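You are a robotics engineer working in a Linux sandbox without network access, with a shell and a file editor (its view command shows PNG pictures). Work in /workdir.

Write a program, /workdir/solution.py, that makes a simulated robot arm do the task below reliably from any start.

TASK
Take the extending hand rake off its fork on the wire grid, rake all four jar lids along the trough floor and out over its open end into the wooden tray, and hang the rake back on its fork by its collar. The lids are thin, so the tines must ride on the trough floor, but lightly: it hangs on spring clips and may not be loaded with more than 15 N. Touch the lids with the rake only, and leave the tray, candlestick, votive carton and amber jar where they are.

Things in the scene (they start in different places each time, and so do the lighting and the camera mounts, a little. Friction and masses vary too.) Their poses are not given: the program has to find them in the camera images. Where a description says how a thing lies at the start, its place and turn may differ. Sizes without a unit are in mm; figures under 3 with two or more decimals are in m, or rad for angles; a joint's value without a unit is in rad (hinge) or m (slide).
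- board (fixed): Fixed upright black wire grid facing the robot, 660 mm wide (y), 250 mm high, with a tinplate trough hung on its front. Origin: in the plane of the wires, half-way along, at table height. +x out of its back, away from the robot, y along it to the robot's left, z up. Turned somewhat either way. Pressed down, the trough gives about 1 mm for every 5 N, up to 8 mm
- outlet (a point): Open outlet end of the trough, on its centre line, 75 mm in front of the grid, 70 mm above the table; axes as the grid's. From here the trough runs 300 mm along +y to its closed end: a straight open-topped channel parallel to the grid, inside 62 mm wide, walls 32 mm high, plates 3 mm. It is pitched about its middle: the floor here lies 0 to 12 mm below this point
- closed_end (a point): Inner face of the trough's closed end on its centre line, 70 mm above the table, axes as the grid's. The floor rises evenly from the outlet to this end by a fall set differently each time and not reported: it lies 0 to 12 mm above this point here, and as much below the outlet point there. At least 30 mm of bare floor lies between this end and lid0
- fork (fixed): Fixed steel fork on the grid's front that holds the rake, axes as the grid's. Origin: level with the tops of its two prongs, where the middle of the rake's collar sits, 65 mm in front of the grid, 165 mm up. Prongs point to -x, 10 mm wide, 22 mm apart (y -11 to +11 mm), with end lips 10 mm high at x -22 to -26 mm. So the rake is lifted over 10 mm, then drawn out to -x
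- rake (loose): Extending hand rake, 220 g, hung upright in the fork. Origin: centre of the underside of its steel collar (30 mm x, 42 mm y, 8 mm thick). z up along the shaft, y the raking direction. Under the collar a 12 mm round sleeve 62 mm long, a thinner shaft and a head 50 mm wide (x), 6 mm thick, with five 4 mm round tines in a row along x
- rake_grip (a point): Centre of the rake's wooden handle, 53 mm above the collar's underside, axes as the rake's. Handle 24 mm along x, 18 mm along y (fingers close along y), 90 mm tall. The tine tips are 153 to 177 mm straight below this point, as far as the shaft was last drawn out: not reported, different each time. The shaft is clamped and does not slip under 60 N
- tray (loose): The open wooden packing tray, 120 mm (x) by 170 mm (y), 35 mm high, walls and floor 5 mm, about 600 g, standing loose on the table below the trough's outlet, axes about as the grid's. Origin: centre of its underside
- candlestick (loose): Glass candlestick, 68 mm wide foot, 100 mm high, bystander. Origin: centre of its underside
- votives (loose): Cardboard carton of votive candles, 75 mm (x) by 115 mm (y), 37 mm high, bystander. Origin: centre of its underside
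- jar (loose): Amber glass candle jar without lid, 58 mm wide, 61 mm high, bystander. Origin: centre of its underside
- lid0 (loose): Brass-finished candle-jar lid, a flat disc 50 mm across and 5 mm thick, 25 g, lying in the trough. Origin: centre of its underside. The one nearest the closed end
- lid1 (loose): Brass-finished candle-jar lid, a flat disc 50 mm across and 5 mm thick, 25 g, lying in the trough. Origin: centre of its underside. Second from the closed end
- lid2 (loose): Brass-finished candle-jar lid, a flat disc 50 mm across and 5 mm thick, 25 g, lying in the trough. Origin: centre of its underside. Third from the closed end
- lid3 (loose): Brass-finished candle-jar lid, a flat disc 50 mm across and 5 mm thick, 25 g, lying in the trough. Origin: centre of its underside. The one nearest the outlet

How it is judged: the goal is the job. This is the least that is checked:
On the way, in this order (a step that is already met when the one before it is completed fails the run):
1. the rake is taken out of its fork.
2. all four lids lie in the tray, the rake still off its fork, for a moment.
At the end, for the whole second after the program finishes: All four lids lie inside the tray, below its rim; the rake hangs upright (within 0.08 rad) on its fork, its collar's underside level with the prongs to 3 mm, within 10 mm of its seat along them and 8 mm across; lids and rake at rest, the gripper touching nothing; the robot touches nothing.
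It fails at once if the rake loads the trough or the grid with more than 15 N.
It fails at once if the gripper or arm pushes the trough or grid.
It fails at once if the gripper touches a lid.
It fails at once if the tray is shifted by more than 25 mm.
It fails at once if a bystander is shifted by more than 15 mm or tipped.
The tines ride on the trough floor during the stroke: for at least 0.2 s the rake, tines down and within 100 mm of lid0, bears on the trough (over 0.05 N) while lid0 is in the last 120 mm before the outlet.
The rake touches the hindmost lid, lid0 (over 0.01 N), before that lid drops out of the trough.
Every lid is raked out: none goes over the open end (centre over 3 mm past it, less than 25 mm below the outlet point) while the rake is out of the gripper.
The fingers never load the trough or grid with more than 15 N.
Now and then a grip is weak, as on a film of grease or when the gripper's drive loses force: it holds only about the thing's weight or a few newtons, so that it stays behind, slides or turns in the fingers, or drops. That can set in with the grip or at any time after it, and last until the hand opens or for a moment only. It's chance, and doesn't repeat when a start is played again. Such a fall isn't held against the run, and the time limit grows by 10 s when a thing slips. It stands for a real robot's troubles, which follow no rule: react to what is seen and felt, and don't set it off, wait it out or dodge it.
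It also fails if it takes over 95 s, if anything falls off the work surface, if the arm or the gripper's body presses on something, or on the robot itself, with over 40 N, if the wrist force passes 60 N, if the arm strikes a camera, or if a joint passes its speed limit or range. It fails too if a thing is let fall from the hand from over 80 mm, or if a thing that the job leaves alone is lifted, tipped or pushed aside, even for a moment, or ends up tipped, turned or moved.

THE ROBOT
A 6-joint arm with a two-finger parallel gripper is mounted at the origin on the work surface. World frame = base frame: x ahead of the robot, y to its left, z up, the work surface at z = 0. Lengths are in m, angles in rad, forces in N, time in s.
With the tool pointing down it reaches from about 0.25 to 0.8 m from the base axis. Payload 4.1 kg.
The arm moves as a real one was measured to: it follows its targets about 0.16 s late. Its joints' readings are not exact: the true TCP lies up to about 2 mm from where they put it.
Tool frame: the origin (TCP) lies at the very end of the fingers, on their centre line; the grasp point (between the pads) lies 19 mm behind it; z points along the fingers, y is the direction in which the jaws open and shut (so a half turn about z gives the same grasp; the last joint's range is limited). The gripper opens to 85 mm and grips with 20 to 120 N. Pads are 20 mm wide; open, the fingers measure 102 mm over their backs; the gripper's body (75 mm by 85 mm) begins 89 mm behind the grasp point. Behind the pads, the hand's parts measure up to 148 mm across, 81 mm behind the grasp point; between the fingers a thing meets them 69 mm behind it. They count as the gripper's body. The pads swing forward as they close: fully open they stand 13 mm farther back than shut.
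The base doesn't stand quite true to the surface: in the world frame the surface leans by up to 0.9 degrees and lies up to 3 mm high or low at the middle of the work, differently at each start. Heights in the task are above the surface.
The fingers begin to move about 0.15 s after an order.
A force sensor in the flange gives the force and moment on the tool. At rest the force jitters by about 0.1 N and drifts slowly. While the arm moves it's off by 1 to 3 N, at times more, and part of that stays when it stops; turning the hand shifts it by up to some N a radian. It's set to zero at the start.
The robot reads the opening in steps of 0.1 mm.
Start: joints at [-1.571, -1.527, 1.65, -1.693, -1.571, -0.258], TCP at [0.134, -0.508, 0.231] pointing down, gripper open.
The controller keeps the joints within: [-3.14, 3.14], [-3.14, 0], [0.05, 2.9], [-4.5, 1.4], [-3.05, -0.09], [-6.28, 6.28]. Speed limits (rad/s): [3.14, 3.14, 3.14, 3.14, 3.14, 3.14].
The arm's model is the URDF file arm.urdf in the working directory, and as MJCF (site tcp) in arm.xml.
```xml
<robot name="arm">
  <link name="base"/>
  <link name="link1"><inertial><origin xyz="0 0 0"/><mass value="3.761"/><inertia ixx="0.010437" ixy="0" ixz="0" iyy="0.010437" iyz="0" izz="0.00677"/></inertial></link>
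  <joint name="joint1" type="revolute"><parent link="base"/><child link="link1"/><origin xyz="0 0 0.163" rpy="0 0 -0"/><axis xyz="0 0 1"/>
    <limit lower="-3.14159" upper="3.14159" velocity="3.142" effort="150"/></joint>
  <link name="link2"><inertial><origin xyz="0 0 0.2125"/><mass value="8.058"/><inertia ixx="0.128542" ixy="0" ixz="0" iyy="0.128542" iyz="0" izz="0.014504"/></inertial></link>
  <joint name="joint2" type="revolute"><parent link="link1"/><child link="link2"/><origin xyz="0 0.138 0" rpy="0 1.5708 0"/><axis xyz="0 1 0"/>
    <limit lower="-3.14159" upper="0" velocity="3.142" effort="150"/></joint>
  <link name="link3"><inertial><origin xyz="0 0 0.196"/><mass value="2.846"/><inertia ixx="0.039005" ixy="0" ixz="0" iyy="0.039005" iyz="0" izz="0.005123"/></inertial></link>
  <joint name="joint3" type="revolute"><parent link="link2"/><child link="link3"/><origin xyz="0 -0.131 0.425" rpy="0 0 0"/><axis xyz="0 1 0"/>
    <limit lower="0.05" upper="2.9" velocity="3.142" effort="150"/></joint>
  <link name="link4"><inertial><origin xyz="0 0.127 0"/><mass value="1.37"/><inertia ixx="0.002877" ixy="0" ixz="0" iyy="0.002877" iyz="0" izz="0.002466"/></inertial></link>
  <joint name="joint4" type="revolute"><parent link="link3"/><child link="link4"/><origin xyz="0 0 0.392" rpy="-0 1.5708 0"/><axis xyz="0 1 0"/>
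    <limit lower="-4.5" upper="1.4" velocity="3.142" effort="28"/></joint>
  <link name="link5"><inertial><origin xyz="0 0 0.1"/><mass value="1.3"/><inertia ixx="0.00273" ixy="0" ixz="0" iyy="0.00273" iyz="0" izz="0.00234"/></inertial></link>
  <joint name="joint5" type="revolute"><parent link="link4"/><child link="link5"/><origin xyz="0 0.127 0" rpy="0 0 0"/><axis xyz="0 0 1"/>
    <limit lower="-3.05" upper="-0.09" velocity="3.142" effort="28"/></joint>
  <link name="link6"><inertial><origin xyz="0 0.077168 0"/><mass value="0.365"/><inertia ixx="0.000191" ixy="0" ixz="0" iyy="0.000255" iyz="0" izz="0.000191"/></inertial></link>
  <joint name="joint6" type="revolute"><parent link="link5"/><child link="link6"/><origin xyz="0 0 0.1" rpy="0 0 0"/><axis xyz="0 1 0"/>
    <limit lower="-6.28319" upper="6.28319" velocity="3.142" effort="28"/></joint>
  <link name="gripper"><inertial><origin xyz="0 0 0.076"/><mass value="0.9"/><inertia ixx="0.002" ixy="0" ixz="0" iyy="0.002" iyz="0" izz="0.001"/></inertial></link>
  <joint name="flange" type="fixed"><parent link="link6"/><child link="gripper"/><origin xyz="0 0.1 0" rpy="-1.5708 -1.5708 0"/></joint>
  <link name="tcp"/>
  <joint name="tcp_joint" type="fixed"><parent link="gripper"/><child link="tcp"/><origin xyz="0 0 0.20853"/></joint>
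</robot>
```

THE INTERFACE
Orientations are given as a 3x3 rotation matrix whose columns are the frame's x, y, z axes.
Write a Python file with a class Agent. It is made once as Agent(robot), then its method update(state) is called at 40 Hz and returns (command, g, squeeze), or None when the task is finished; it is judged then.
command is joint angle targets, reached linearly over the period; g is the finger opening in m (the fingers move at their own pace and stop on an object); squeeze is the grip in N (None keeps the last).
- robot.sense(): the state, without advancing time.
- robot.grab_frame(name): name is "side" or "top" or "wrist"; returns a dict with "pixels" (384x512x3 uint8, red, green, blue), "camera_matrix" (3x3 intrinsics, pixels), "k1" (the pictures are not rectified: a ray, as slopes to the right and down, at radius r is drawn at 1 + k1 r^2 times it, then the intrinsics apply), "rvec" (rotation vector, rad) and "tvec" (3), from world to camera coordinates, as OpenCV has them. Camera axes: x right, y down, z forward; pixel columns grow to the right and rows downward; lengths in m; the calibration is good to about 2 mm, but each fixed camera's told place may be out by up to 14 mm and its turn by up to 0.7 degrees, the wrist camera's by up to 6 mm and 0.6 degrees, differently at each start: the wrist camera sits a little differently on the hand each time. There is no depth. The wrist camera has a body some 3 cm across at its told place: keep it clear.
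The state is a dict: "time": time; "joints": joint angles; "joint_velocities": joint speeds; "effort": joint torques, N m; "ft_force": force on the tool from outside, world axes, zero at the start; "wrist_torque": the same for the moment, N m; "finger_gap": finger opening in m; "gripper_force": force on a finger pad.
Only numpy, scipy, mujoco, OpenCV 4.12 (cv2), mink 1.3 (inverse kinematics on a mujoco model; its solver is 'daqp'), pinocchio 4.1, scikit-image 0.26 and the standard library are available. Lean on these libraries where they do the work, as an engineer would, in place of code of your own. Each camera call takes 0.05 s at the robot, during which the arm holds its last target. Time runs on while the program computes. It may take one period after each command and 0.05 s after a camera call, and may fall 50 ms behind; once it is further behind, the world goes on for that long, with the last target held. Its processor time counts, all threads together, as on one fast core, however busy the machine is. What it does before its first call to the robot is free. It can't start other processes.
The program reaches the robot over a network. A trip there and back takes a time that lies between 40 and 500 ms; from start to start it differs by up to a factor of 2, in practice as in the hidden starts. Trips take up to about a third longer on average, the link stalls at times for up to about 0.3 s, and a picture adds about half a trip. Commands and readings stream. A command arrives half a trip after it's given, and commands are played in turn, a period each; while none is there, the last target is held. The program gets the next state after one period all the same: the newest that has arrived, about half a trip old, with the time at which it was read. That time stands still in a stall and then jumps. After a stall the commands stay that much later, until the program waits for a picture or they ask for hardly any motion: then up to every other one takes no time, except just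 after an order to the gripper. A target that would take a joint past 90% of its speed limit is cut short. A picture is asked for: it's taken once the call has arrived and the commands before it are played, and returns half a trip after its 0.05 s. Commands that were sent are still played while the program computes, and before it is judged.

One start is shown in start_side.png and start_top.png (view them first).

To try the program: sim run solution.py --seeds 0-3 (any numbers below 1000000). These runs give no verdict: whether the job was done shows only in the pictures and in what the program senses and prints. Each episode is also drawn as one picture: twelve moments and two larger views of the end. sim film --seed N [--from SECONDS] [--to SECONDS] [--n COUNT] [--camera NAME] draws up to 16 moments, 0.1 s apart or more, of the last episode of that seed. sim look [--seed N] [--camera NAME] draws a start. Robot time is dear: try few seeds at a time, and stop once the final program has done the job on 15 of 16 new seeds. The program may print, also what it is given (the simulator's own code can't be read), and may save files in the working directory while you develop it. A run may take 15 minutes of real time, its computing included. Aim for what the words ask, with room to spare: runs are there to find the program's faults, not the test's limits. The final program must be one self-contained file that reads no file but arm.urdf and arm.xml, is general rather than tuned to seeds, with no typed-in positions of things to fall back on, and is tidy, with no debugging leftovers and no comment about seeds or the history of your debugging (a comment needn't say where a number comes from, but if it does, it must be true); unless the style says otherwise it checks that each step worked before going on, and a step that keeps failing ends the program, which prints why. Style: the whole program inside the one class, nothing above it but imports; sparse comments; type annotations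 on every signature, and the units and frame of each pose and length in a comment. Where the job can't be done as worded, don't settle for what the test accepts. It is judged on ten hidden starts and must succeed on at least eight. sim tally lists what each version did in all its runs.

```bash
cd /workdir; ls -la; cat arm.xml; sim --help; nproc
```

View /workdir/start_side.png

View /workdir/start_top.png

```text
total 548
drwxr-xr-x  3 agent agent   4096 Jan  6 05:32 .
drwxr-xr-x 23 root  root    4096 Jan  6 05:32 ..
-rw-r--r--  1 agent agent   2854 Jan  1  1970 arm.urdf
-rw-r--r--  1 agent agent   1909 Jan  1  1970 arm.xml
drwxr-xr-x  2 agent agent   4096 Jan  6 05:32 pics
-rw-r--r--  1 agent agent 263950 Jan  1  1970 start_side.png
-rw-r--r--  1 agent agent 273824 Jan  1  1970 start_top.png
<mujoco model="arm">
  <compiler angle="radian" eulerseq="XYZ"/>
  <worldbody>
    <body name="link1" pos="0 0 0.163" euler="0 0 -0">
      <joint name="joint1" axis="0 0 1" range="-3.14159 3.14159" armature="2.92"/>
      <inertial pos="0 0 0" mass="3.761" fullinertia="0.010437 0.010437 0.00677 0 0 0"/>
      <body name="link2" pos="0 0.138 0" euler="0 1.5708 0">
        <joint name="joint2" axis="0 1 0" range="-3.14159 0" armature="2.92"/>
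        <inertial pos="0 0 0.2125" mass="8.058" fullinertia="0.128542 0.128542 0.014504 0 0 0"/>
        <body name="link3" pos="0 -0.131 0.425" euler="0 0 0">
          <joint name="joint3" axis="0 1 0" range="0.05 2.9" armature="2.59"/>
          <inertial pos="0 0 0.196" mass="2.846" fullinertia="0.039005 0.039005 0.005123 0 0 0"/>
          <body name="link4" pos="0 0 0.392" euler="-0 1.5708 0">
            <joint name="joint4" axis="0 1 0" range="-4.5 1.4" armature="0.303"/>
            <inertial pos="0 0.127 0" mass="1.37" fullinertia="0.002877 0.002877 0.002466 0 0 0"/>
            <body name="link5" pos="0 0.127 0" euler="0 0 0">
              <joint name="joint5" axis="0 0 1" range="-3.05 -0.09" armature="0.298"/>
              <inertial pos="0 0 0.1" mass="1.3" fullinertia="0.00273 0.00273 0.00234 0 0 0"/>
              <body name="link6" pos="0 0 0.1" euler="0 0 0">
                <joint name="joint6" axis="0 1 0" range="-6.28319 6.28319" armature="0.292"/>
                <inertial pos="0 0.077168 0" mass="0.365" fullinertia="0.000191 0.000255 0.000191 0 0 0"/>
                <body name="gripper" pos="0 0.1 0" euler="-1.5708 -1.5708 0">
                  <inertial pos="0 0 0.076" mass="0.9" diaginertia="0.002 0.002 0.001"/>
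                  <site name="tcp" pos="0 0 0.20853"/>
                </body>
              </body>
            </body>
          </body>
        </body>
      </body>
    </body>
  </worldbody>
</mujoco>usage: sim [-h] {run,look,film,tally} ...

positional arguments:
  {run,look,film,tally}

options:
  -h, --help            show this help message and exit
4
```

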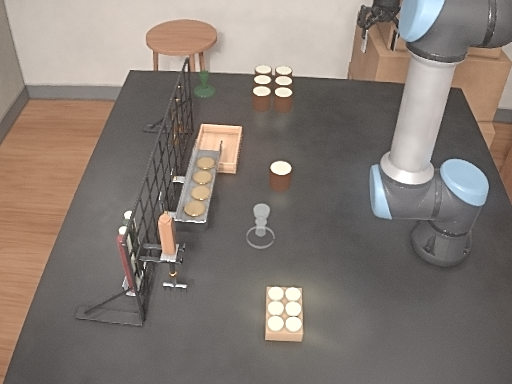

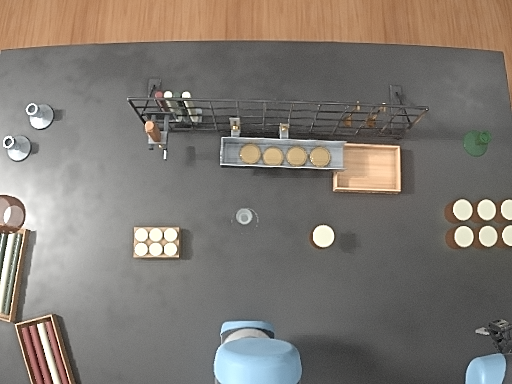

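```bash
cd /workdir; sim run --help; sim look --help; sim film --help; for s in 1 2 3; do sim look --seed $s; done; ls pics
```

```text
usage: sim run [-h] [--seeds SEEDS] [--film] program

positional arguments:
  program

options:
  -h, --help     show this help message and exit
  --seeds SEEDS
  --film
usage: sim look [-h] [--seed SEED] [--camera CAMERA]

options:
  -h, --help       show this help message and exit
  --seed SEED
  --camera CAMERA
usage: sim film [-h] [--seed SEED] [--from START] [--to STOP] [--n N]
                [--camera CAMERA]

options:
  -h, --help       show this help message and exit
  --seed SEED
  --from START
  --to STOP
  --n N
  --camera CAMERA
picture: /workdir/pics/look_1.png
picture: /workdir/pics/look_2.png
picture: /workdir/pics/look_3.png
look_1.png
look_2.png
look_3.png
```

View /workdir/pics/look_1.png

View /workdir/pics/look_2.png

View /workdir/pics/look_3.png

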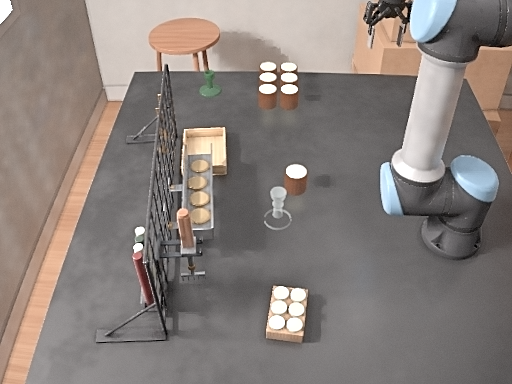

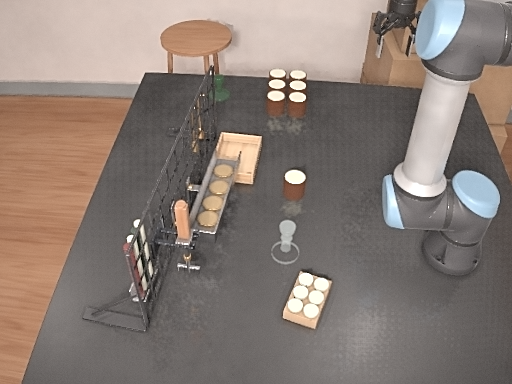

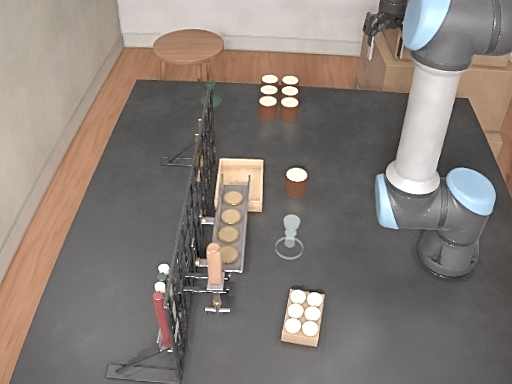

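```bash
cd /workdir; mkdir -p dev data; cat > dev/p0.py <<'E'
import numpy as np, cv2, pickle, mujoco, time
class Agent:
    def __init__(s, robot):
        s.r=robot
        s.m=mujoco.MjModel.from_xml_path('arm.xml'); s.d=mujoco.MjData(s.m)
    def update(s, st):
        print(st)
        s.d.qpos[:]=st['joints']; mujoco.mj_kinematics(s.m,s.d)
        p=s.d.site_xpos[0]; R=s.d.site_xmat[0].reshape(3,3); print(p,R)
        out={}
        for n in ['side','top','wrist']:
            f=s.r.grab_frame(n); out[n]=f
            Rc=cv2.Rodrigues(np.array(f['rvec']))[0]; c=-Rc.T@np.array(f['tvec'])
            print(n,f.keys(),f['camera_matrix'],f['k1'],c,Rc.T, s.r.sense()['time'])
            if n=='wrist': print(R.T@(c-p), R.T@Rc.T); cv2.imwrite('data/w0.png',f['pixels'][...,::-1])
        return None
E
sim run dev/p0.py --seeds 0
```

```text
seed 0: ran (1.66 s)
  peaks (forces smoothed over 0.04 s; joint_speed as a share of its limit): {'wrist_N': 0.02, 'joint_speed': 0.0}
  printed:
    {'time': 0.0, 'joints': array([-1.571112, -1.527108,  1.649628, -1.6932  , -1.5708  , -0.258144]), 'joint_velocities': array([ 1.46217106e-03, -5.43228677e-04, -1.56059079e-03, -8.09567861e-04,
           -1.23235261e-03,  5.94023626e-05]), 'effort': array([-6.55307249e-02, -2.44342633e+01, -2.29854888e+01, -2.60455543e+00,
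           -2.59983012e-03,  2.71401374e-02]), 'ft_force': array([0., 0., 0.]), 'wrist_torque': array([-5.80561857e-05, -8.16869080e-04,  4.94132602e-04]), 'gripper_force': 0.0, 'finger_gap': 0.08541}
    [ 0.13383789 -0.50762882  0.23114284] [[ 2.54984816e-01 -9.66945057e-01 -7.18595212e-06]
     [-9.66945050e-01 -2.54984815e-01  1.22737747e-04]
     [-1.20512966e-04 -2.43478409e-05 -9.99999992e-01]]
    side dict_keys(['pixels', 'camera_matrix', 'k1', 'rvec', 'tvec']) [[516.23075633   0.         247.03399071]
     [  0.         516.23075633 192.33740725]
     [  0.           0.           1.        ]] -0.2172462825173596 [0.45758691 0.79988769 0.94557358] [[-0.99656132 -0.07120106  0.04237867]
     [-0.08030224  0.70387001 -0.70577515]
     [ 0.02042287 -0.70675132 -0.70716722]] 0.0917
    top dict_keys(['pixels', 'camera_matrix', 'k1', 'rvec', 'tvec']) [[512.52155927   0.         252.84551893]
     [  0.         512.52155927 192.33856988]
     [  0.           0.           1.        ]] -0.23142274744758567 [ 0.31411455 -0.0153605   1.27463372] [[-0.01299023 -0.98498495  0.17215084]
     [-0.9998899   0.01403092  0.00482975]
     [-0.00717267 -0.17206914 -0.98505876]] 0.2167
    wrist dict_keys(['pixels', 'camera_matrix', 'k1', 'rvec', 'tvec']) [[344.49700028   0.         257.50123389]
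     [  0.         344.49700028 193.49688811]
     [  0.           0.           1.        ]] -0.04893916807352281 [ 0.14888353 -0.58327372  0.41840167] [[-9.66795049e-01 -2.47123044e-01 -6.50963513e-02]
     [-2.55551661e-01  9.34075035e-01  2.49393620e-01]
     [-8.26033946e-04  2.57747998e-01 -9.66211823e-01]] 0.3333
    [ 0.0769583   0.00473543 -0.18726823] [[ 5.86455859e-04 -9.66242917e-01 -2.57632067e-01]
     [ 9.99999507e-01  7.73180651e-04 -6.23465702e-04]
     [ 8.01615448e-04 -2.57631574e-01  9.66242894e-01]]
1 run
```

```bash
cd /workdir; cat > dev/p1.py <<'E'
import numpy as np, cv2, pickle, mujoco, time, mink
from scipy.spatial.transform import Rotation as Ro
class Agent:
    def __init__(s, robot):
        s.r=robot
        s.m=mujoco.MjModel.from_xml_path('arm.xml'); s.c=mink.Configuration(s.m)
        s.task=mink.FrameTask('tcp','site',1.0,1.0)
        s.gen=s.run(); s.g=0.085; s.out=[]
    def fk(s,q):
        s.c.update(q); return s.c.get_transform_frame_to_world('tcp','site').as_matrix()
    def ik(s,T,q):
        s.c.update(q); s.task.set_target(mink.SE3.from_matrix(T))
        for i in range(50):
            v=mink.solve_ik(s.c,[s.task],1.0,'daqp',1e-6); n=np.abs(v).max()
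            s.c.integrate_inplace(v*min(1,0.3/max(n,1e-9)),1.0)
            if n<1e-6: break
        return s.c.q.copy()
    def update(s, st):
        s.st=st
        try: next(s.gen)
        except StopIteration: return None
        return s.q,s.g,None
    def go(s,q,T):
        q0=s.q.copy(); n=int(T*40)
        for i in range(1,n+1):
            u=i/n; s.q=q0+(q-q0)*(10*u**3-15*u**4+6*u**5); yield
    def snap(s,n):
        f=s.r.grab_frame(n); st=s.r.sense(); f['q']=st['joints']; f['name']=n; f['T']=s.fk(st['joints']); s.out.append(f)
        print(n,st['time'],np.round(st['joints']-s.q,5),st['ft_force'])
    def run(s):
        s.q=s.st['joints'].copy()
        s.snap('top'); s.snap('side')
        def P(x,y,z,yaw,tilt=0):
            T=np.eye(4); T[:3,:3]=Ro.from_euler('zy',[yaw,tilt]).as_matrix()@np.diag([-1,1,-1.]); T[:3,3]=x,y,z; return T
        q=s.q.copy(); q[0]=-0.3; q[5]=-0.3+np.pi-0.0
        q=s.ik(P(.55,-.08,.32,0),q); print(q)
        yield from s.go(q,3)
        for p in [(.58,-.08,.32,0),(.58,-.08,.22,0),(.58,-.2,.22,0),(.54,.2,.22,0),(.60,.2,.32,0),(.58,.1,.32,1.2),(.58,.05,.32,-1.2),(.50,.2,.25,0,-.5)]:
            q=s.ik(P(*p),s.q); print(q)
            yield from s.go(q,2.0)
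            for i in range(24): yield
            s.snap('wrist')
        pickle.dump(s.out,open('data/p1.pk','wb'))
E
sim run dev/p1.py --seeds 0; cat > dev/show.py <<'E'
import pickle,sys,cv2,numpy as np
o=[f for f in pickle.load(open(sys.argv[1],'rb')) if f['name']=='wrist']
for k in range(0,len(o),4):
    im=[cv2.resize(f['pixels'][...,::-1],None,fx=1.75,fy=1.75,interpolation=cv2.INTER_CUBIC) for f in o[k:k+4]]
    while len(im)<4: im.append(im[0]*0)
    cv2.imwrite(f'data/v{k//4}.png',np.vstack([np.hstack(im[:2]),np.hstack(im[2:])]))
E
python3 dev/show.py data/p1.pk
```

```text
seed 0: stopped at 10.07 s: the force at the wrist passed 60 N (10.07 s)
  peaks (forces smoothed over 0.04 s; joint_speed as a share of its limit): {'wrist_N': 61.25, 'joint_speed': 0.59}
  printed:
    top 0.0917 [ 4.e-05  1.e-05 -7.e-05  0.e+00  1.e-05  2.e-05] [-0.12129453 -0.10978789  0.14480492]
    side 0.2167 [ 4.e-05  4.e-05 -2.e-05 -1.e-05  0.e+00  2.e-05] [-0.03946016  0.06904119 -0.00384964]
    [-0.38793929 -1.45333324  1.34223727 -1.4597091  -1.57079973  2.75365703]
    [-0.36797986 -1.37918524  1.25563223 -1.44725199 -1.57079975  2.77361647]
    wrist 5.9333 [-2.e-05 -1.e-05 -2.e-05  0.e+00 -0.e+00  4.e-05] [ 4.1854187  -9.22334867 -0.29706177]
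    [-0.36797986 -1.37816849  1.51020445 -1.70284096 -1.57079975  2.77361647]
    wrist 8.6667 [-0.e+00 -2.e-05 -0.e+00  2.e-05 -1.e-05 -2.e-05] [ 4.78761143 -9.40782498  0.22308969]
    [-0.55224763 -1.31066873  1.42615526 -1.68629213 -1.57079945  2.5893487 ]
seed 0 drawn, picture: /workdir/pics/film_2_0.png
1 run
Traceback (most recent call last):
  File "/workdir/dev/show.py", line 2, in <module>
    o=[f for f in pickle.load(open(sys.argv[1],'rb')) if f['name']=='wrist']
                              ~~~~^^^^^^^^^^^^^^^^^^
FileNotFoundError: [Errno 2] No such file or directory: 'data/p1.pk'
```

View /workdir/pics/film_2_0.png

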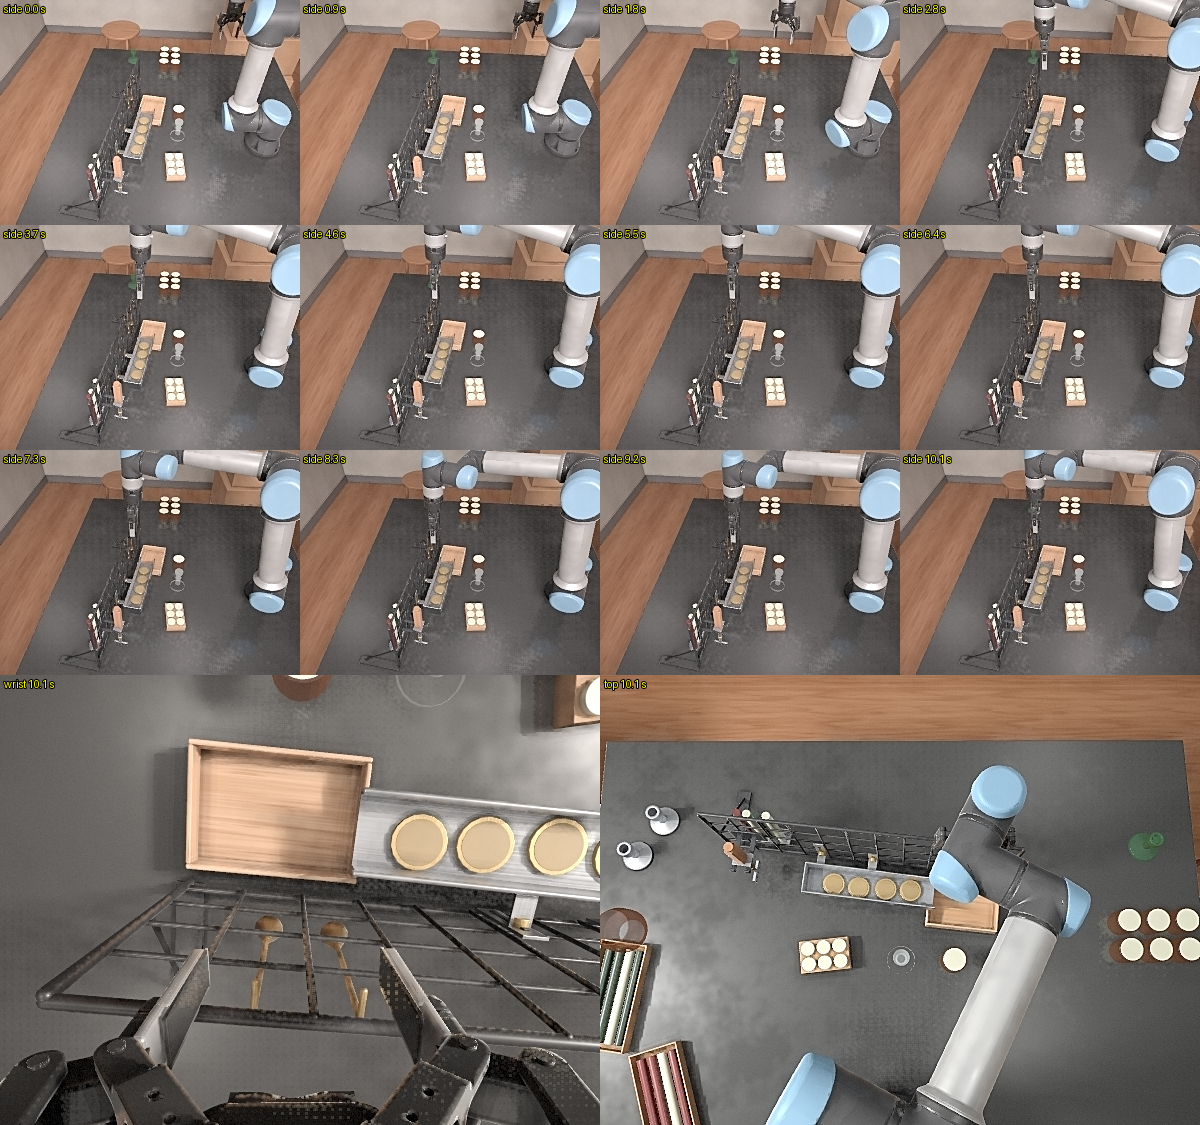

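```bash
cd /workdir; cat > dev/p0.py <<'E'
import pickle, time
class Agent:
    def __init__(s, robot): s.r=robot
    def update(s, st):
        o={n:s.r.grab_frame(n) for n in ['top','side']}
        import hashlib
        n='data/fix_%d.pk'%(time.time()*1000); pickle.dump(o,open(n,'wb')); print(n, s.r.sense()['time'])
E
sim run dev/p0.py --seeds 0-11 | grep -E "seed|data"; python3 - <<'E'
import pickle,glob,cv2,numpy as np
fs=sorted(glob.glob('/workdir/data/fix_*.pk'))
im=[pickle.load(open(f,'rb'))['top']['pixels'][30:260,:,::-1] for f in fs]
cv2.imwrite('/workdir/data/v0.png',np.vstack([np.hstack(im[i:i+3]) for i in range(0,12,3)]))
E
```

View /workdir/data/v0.png

```text
seed 0: ran (1.53 s)
    data/fix_1799213658786.pk 0.2167
seed 1: ran (1.54 s)
    data/fix_1799213659711.pk 0.2167
seed 2: ran (1.63 s)
    data/fix_1799213659693.pk 0.2917
seed 3: ran (1.54 s)
    data/fix_1799213659406.pk 0.2167
seed 4: ran (1.57 s)
    data/fix_1799213661896.pk 0.2417
seed 5: ran (1.56 s)
    data/fix_1799213662144.pk 0.2333
seed 6: ran (1.54 s)
    data/fix_1799213662491.pk 0.2167
seed 7: ran (1.53 s)
    data/fix_1799213662445.pk 0.2167
seed 8: ran (1.62 s)
    data/fix_1799213664667.pk 0.2833
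seed 9: ran (1.55 s)
    data/fix_1799213664702.pk 0.225
seed 10: ran (1.58 s)
    data/fix_1799213665316.pk 0.2583
seed 11: ran (1.56 s)
    data/fix_1799213665262.pk 0.2333
```

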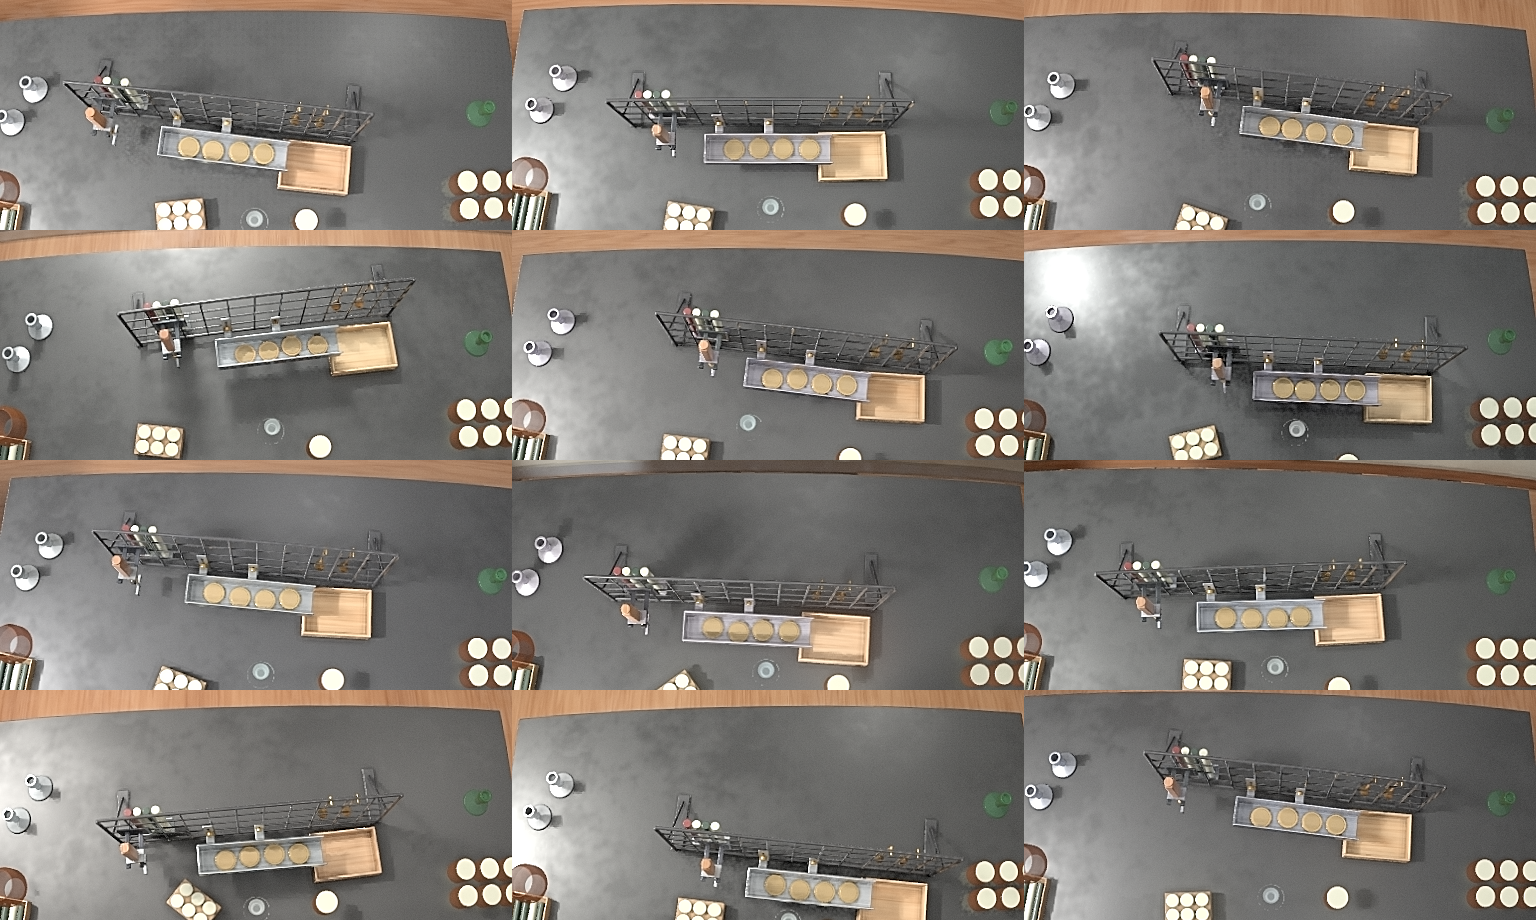

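```bash
cd /workdir; cat > dev/coarse.py <<'E'
import pickle,glob,cv2,numpy as np,itertools
from skimage.feature import peak_local_max
def project(f,P):
    Rc=cv2.Rodrigues(np.array(f['rvec']))[0]; c=P@Rc.T+np.array(f['tvec']); s=c[...,:2]/c[...,2:]
    s=s*(1+f['k1']*np.minimum((s*s).sum(-1,keepdims=True),1.2)); K=np.array(f['camera_matrix']); return s*K[0,0]+K[:2,2]
def sample(f,P):
    uv=project(f,P).astype(np.float32); return cv2.remap(f['pixels'],uv[...,0],uv[...,1],cv2.INTER_LINEAR).astype(np.float32)
def coarse(f):
    r=.002
    X,Y=np.meshgrid(np.arange(.3,.85,r),np.arange(-.45,.45,r),indexing='ij'); P=np.dstack([X,Y,X*0+.075])
    im=sample(f,P); brass=np.clip((im[...,1]-im[...,2])/(im.mean(-1)+20),-.05,.25)
    d=np.hypot(*np.mgrid[-16:17,-16:17])*r
    k=(d<.022)/(d<.022).sum()-((d>.026)&(d<.031))/((d>.026)&(d<.031)).sum()
    sc=cv2.filter2D(brass,-1,k); pk=peak_local_max(sc,min_distance=12,num_peaks=16,threshold_abs=.03)
    pts=P[pk[:,0],pk[:,1],:2]; v=sc[pk[:,0],pk[:,1]]; o=np.argsort(-pts[:,1]); pts=pts[o]; v=v[o]
    best=None
    for c in itertools.combinations(range(len(pts)),4):
        p=pts[list(c)]; g=-np.diff(p[:,1])
        if g.min()<.043 or g.max()>.08: continue
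        a=np.polyfit(p[:,1],p[:,0],1)
        if abs(a[0])>.4 or np.abs(np.polyval(a,p[:,1])-p[:,0]).max()>.012: continue
        if best is None or v[list(c)].sum()>best[0]: best=(v[list(c)].sum(),p,-np.arctan(a[0]),v[list(c)])
    _,p,yaw,vv=best; c=p.mean(0); R=np.array([[np.cos(yaw),-np.sin(yaw)],[np.sin(yaw),np.cos(yaw)]])
    X,Y=np.meshgrid(np.arange(-.04,.06,r),np.arange(.17,.40,r),indexing='ij'); xy=np.dstack([X,Y])@R.T+c
    s=0
    for z in (.19,.21,.23,.25):
        im=sample(f,np.dstack([xy,X*0+z])); s=s+np.clip(np.minimum(im[...,0]-im[...,1],2*(im[...,1]-im[...,2])),0,35)
    s=cv2.GaussianBlur(s,(0,0),3); i=np.unravel_index(s.argmax(),s.shape)
    return c,yaw,xy[i],(X[i],Y[i],s[i]),vv,np.sort(v)[::-1][:7]
if __name__=='__main__':
  np.set_printoptions(precision=3,suppress=True,linewidth=200)
  for n in sorted(glob.glob('/workdir/data/fix_*.pk')):
    r=coarse(pickle.load(open(n,'rb'))['top']); print(*[np.array(x) for x in r])
E
python3 dev/coarse.py
```

```text
[0.553 0.055] -0.13015895805385666 [0.603 0.333] [  0.014   0.282 134.92 ] [0.14  0.141 0.134 0.133] [0.141 0.14  0.134 0.133 0.108 0.085 0.077]
[ 0.531 -0.002] 0.019711001303775483 [0.536 0.246] [  0.01    0.248 107.588] [0.156 0.147 0.147 0.152] [0.156 0.152 0.147 0.147 0.103 0.087 0.079]
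[ 0.611 -0.075] -0.11643616747475971 [0.652 0.154] [  0.014   0.232 124.89 ] [0.128 0.111 0.142 0.141] [0.142 0.141 0.128 0.111 0.11  0.095 0.095]
[ 0.619 -0.053] 0.10942561961631189 [0.614 0.206] [  0.024   0.258 118.246] [0.155 0.151 0.136 0.154] [0.155 0.154 0.151 0.136 0.087 0.083 0.083]
[ 0.543 -0.093] -0.09528321252515347 [0.587 0.143] [  0.022   0.24  118.972] [0.169 0.16  0.169 0.162] [0.169 0.169 0.162 0.16  0.096 0.093 0.086]
[ 0.514 -0.105] -0.037313056428771516 [0.546 0.119] [  0.024   0.226 106.361] [0.141 0.141 0.152 0.163] [0.163 0.152 0.141 0.141 0.111 0.086 0.081]
[0.578 0.02 ] -0.05918039149749139 [0.611 0.312] [  0.016   0.294 117.189] [0.124 0.141 0.142 0.125] [0.142 0.141 0.125 0.124 0.093 0.087 0.086]
[0.503 0.022] -0.019860694535588894 [0.518 0.282] [  0.01    0.26  128.885] [0.163 0.164 0.15  0.167] [0.167 0.164 0.163 0.15  0.113 0.075 0.053]
[0.529 0.011] 0.04272299372065876 [0.529 0.273] [  0.012   0.262 116.616] [0.164 0.176 0.167 0.172] [0.176 0.172 0.167 0.164 0.09  0.089 0.088]
[ 0.524 -0.019] 0.05296166603925254 [0.522 0.277] [  0.014   0.296 115.472] [0.138 0.124 0.136 0.134] [0.138 0.136 0.134 0.124 0.091 0.091 0.076]
[ 0.414 -0.097] -0.10777524033009175 [0.452 0.138] [  0.012   0.238 127.736] [0.144 0.153 0.145 0.139] [0.153 0.145 0.144 0.139 0.12  0.107 0.074]
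[ 0.575 -0.062] -0.09528271570237044 [0.62  0.227] [  0.018   0.292 121.663] [0.16  0.157 0.16  0.166] [0.166 0.16  0.16  0.157 0.096 0.094 0.092]
```

```bash
cd /workdir; python3 - <<'E'
s=open('dev/p1.py').read()
c=open('dev/coarse.py').read().split("if __name__")[0]
s=c+s[:s.index("        def P(x")]+'''
        c,yaw,h,*_=coarse(s.out[0]); print(c,yaw,h)
        Rb=Ro.from_euler('z',yaw).as_matrix(); hy=(Rb.T@np.r_[h-c,0])[1]
        def P(x,y,z,a,tilt=0):
            T=np.eye(4); T[:3,:3]=Rb@Ro.from_euler('zy',[a,tilt]).as_matrix()@np.diag([-1,1,-1.]); T[:3,3]=np.r_[c,0]+Rb@[x,y,z]; return T
        q=s.q.copy(); q[0]=-0.3; q[5]=-0.3+np.pi-0.0
        q=s.ik(P(0,0,.31,0),q)
        yield from s.go(q,3)
        for p in [(0,0,.30,0),(0,.08,.30,1.57),(0,.15,.30,-1.57),(0.01,hy,.30,0),(-.06,hy,.20,0),(-.06,hy-.10,.18,0),(-.04,0,.18,0),(-.06,hy,.22,0,-.4)]:
            q=s.ik(P(*p),s.q)
            yield from s.go(q,max(1.2,np.abs(q-s.q).max()*.8))
            for i in range(14): yield
            s.snap('wrist')
        n='data/p1_%d.pk'%(abs(c[0])*1e4); print(n); pickle.dump(s.out,open(n,'wb'))
'''
s=s.replace("(0.01,hy,.30,0),(-.06,hy,.20,0)","(0.01,hy,.30,0),(-.07,hy,.30,0),(-.07,hy,.20,0)").replace(",(-.06,hy,.22,0,-.4)","")
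open('dev/p2.py','w').write(s)
E
sim run dev/p2.py --seeds 0-2
```

```text
seed 0: ran (19.36 s)
  peaks (forces smoothed over 0.04 s; joint_speed as a share of its limit): {'wrist_N': 0.86, 'joint_speed': 0.74}
  printed:
    top 0.0917 [ 4.e-05  1.e-05 -7.e-05  0.e+00  1.e-05  2.e-05] [-0.12129453 -0.10978789  0.14480492]
    side 0.2167 [ 4.e-05  4.e-05 -2.e-05 -1.e-05  0.e+00  2.e-05] [-0.03946016  0.06904119 -0.00384964]
    [0.553 0.055] -0.13015895805385666 [0.60348285 0.33279755]
    wrist 4.8917 [-0.e+00 -3.e-05 -4.e-05 -1.e-05 -2.e-05  1.e-05] [  4.25373753 -10.04171746  -0.42253869]
    wrist 6.5667 [-2.0e-05 -0.0e+00 -0.0e+00 -1.0e-05  1.0e-05  2.3e-04] [ 2.30200089 -1.17460766 -0.28364462]
    wrist 9.6667 [ 0.e+00  1.e-05 -2.e-05  2.e-05  2.e-05 -5.e-05] [ -5.27173385 -12.49110074  -0.09450076]
    wrist 11.3417 [-4.0e-05 -4.0e-05  5.0e-05 -0.0e+00 -0.0e+00  2.3e-04] [  3.75960317 -10.30589018  -0.79598374]
    wrist 13.0 [-0.e+00  3.e-05 -5.e-05 -1.e-05  1.e-05 -2.e-05] [ 4.86190237 -9.90454032 -0.22380575]
    wrist 14.675 [ 1.e-05 -2.e-05 -5.e-05  2.e-05 -1.e-05 -2.e-05] [  4.22679835 -10.33612016  -0.05489272]
    wrist 16.3583 [ 1.e-05  3.e-05 -4.e-05 -1.e-05 -2.e-05  2.e-05] [ 4.25830954 -9.39659043  0.02901632]
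    wrist 18.0333 [ 1.1e-04  3.0e-05 -4.0e-05 -2.0e-05 -1.0e-05  1.5e-04] [ 4.37759175 -9.44393619  0.12576882]
    data/p1_5530.pk
seed 1: ran (19.31 s)
  peaks (forces smoothed over 0.04 s; joint_speed as a share of its limit): {'wrist_N': 0.75, 'joint_speed': 0.73}
  printed:
    top 0.0917 [ 4.e-05 -1.e-05  1.e-05  2.e-05  0.e+00 -2.e-05] [ 0.09041924 -0.17587026 -0.06776428]
    side 0.2167 [ 0.e+00 -1.e-05  2.e-05  1.e-05 -1.e-05 -2.e-05] [0.02690714 0.05992138 0.20762744]
    [ 0.6185 -0.053 ] 0.10942561961631189 [0.61418095 0.20607788]
    wrist 4.8917 [-0.e+00  1.e-05 -1.e-05  1.e-05  1.e-05  1.e-05] [-6.88440791  1.93140603 -0.17120866]
    wrist 6.5583 [ 1.0e-05 -1.0e-05 -1.0e-05  4.0e-05  1.0e-05  2.8e-04] [-0.48896895 -0.43283533 -0.13982853]
    wrist 9.6333 [ 0.e+00  0.e+00 -3.e-05  0.e+00 -0.e+00 -6.e-05] [-4.42794956  7.8692901  -0.12309162]
    wrist 11.3 [-0.0e+00 -0.0e+00  1.0e-05 -3.0e-05 -2.0e-05  2.4e-04] [-6.37846556  1.41099283 -0.44748926]
    wrist 12.9667 [ 2.e-05  6.e-05 -3.e-05  6.e-05 -1.e-05  1.e-05] [-6.46026144  2.11513979  0.33964692]
    wrist 14.6333 [-1.e-05  1.e-05 -3.e-05  6.e-05 -0.e+00  2.e-05] [-6.60970615  1.36669432 -0.08475256]
    wrist 16.3167 [ 3.e-05  0.e+00  1.e-05 -0.e+00 -2.e-05  3.e-05] [-6.91344945  1.85630361  0.29417051]
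    wrist 17.9917 [ 2.e-05 -0.e+00  4.e-05 -0.e+00 -0.e+00  3.e-05] [-6.53512132  2.5020051  -0.16062693]
    data/p1_6185.pk
seed 2: ran (19.79 s)
  peaks (forces smoothed over 0.04 s; joint_speed as a share of its limit): {'wrist_N': 0.62, 'joint_speed': 0.73}
  printed:
    top 0.1333 [-2.e-05  0.e+00 -1.e-05 -4.e-05  1.e-05 -2.e-05] [-0.00994641 -0.05604445 -0.11240105]
    side 0.2917 [-1.e-05  1.e-05  0.e+00 -2.e-05  1.e-05 -4.e-05] [0.10972287 0.1928579  0.16776693]
    [ 0.611 -0.075] -0.11643616747475971 [0.6518574  0.15380269]
    wrist 5.0167 [-1.e-05  1.e-05  1.e-05 -1.e-05 -1.e-05  1.e-05] [-2.01008329e+00 -1.78441748e-03  6.73987298e-01]
    wrist 6.7417 [-1.0e-05 -0.0e+00  1.0e-05  1.0e-05  2.0e-05  1.7e-04] [-0.78165689 -1.04165284 -0.10143622]
    wrist 9.8667 [-1.e-05  0.e+00 -0.e+00  2.e-05  2.e-05 -5.e-05] [-2.85281477  1.32135852  0.37797085]
    wrist 11.5833 [-2.0e-05  1.0e-05  2.0e-05 -5.0e-05 -2.0e-05  1.9e-04] [-2.57664855 -1.24021376 -0.10655794]
    wrist 13.3083 [ 3.e-05 -0.e+00 -4.e-05 -0.e+00 -1.e-05 -1.e-05] [-2.43490625 -0.7801952  -0.18465062]
    wrist 15.025 [ 1.e-05 -0.e+00 -5.e-05  3.e-05 -4.e-05 -1.e-05] [-2.6209753  -0.3991899  -0.18441161]
    wrist 16.7417 [ 2.e-05  0.e+00 -3.e-05 -1.e-05 -0.e+00  3.e-05] [-2.18220956 -0.29865412 -0.01328371]
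    wrist 18.4583 [-1.e-05 -0.e+00 -1.e-05  0.e+00 -0.e+00 -0.e+00] [-2.30501708 -0.01030389  0.51798262]
    data/p1_6110.pk
seed 0 drawn, picture: /workdir/pics/film_17_0.png
seed 1 drawn, picture: /workdir/pics/film_17_1.png
seed 2 drawn, picture: /workdir/pics/film_17_2.png
3 run
```

```bash
cd /workdir; python3 dev/show.py data/p1_5530.pk
```

View /workdir/data/v0.png

View /workdir/data/v1.png

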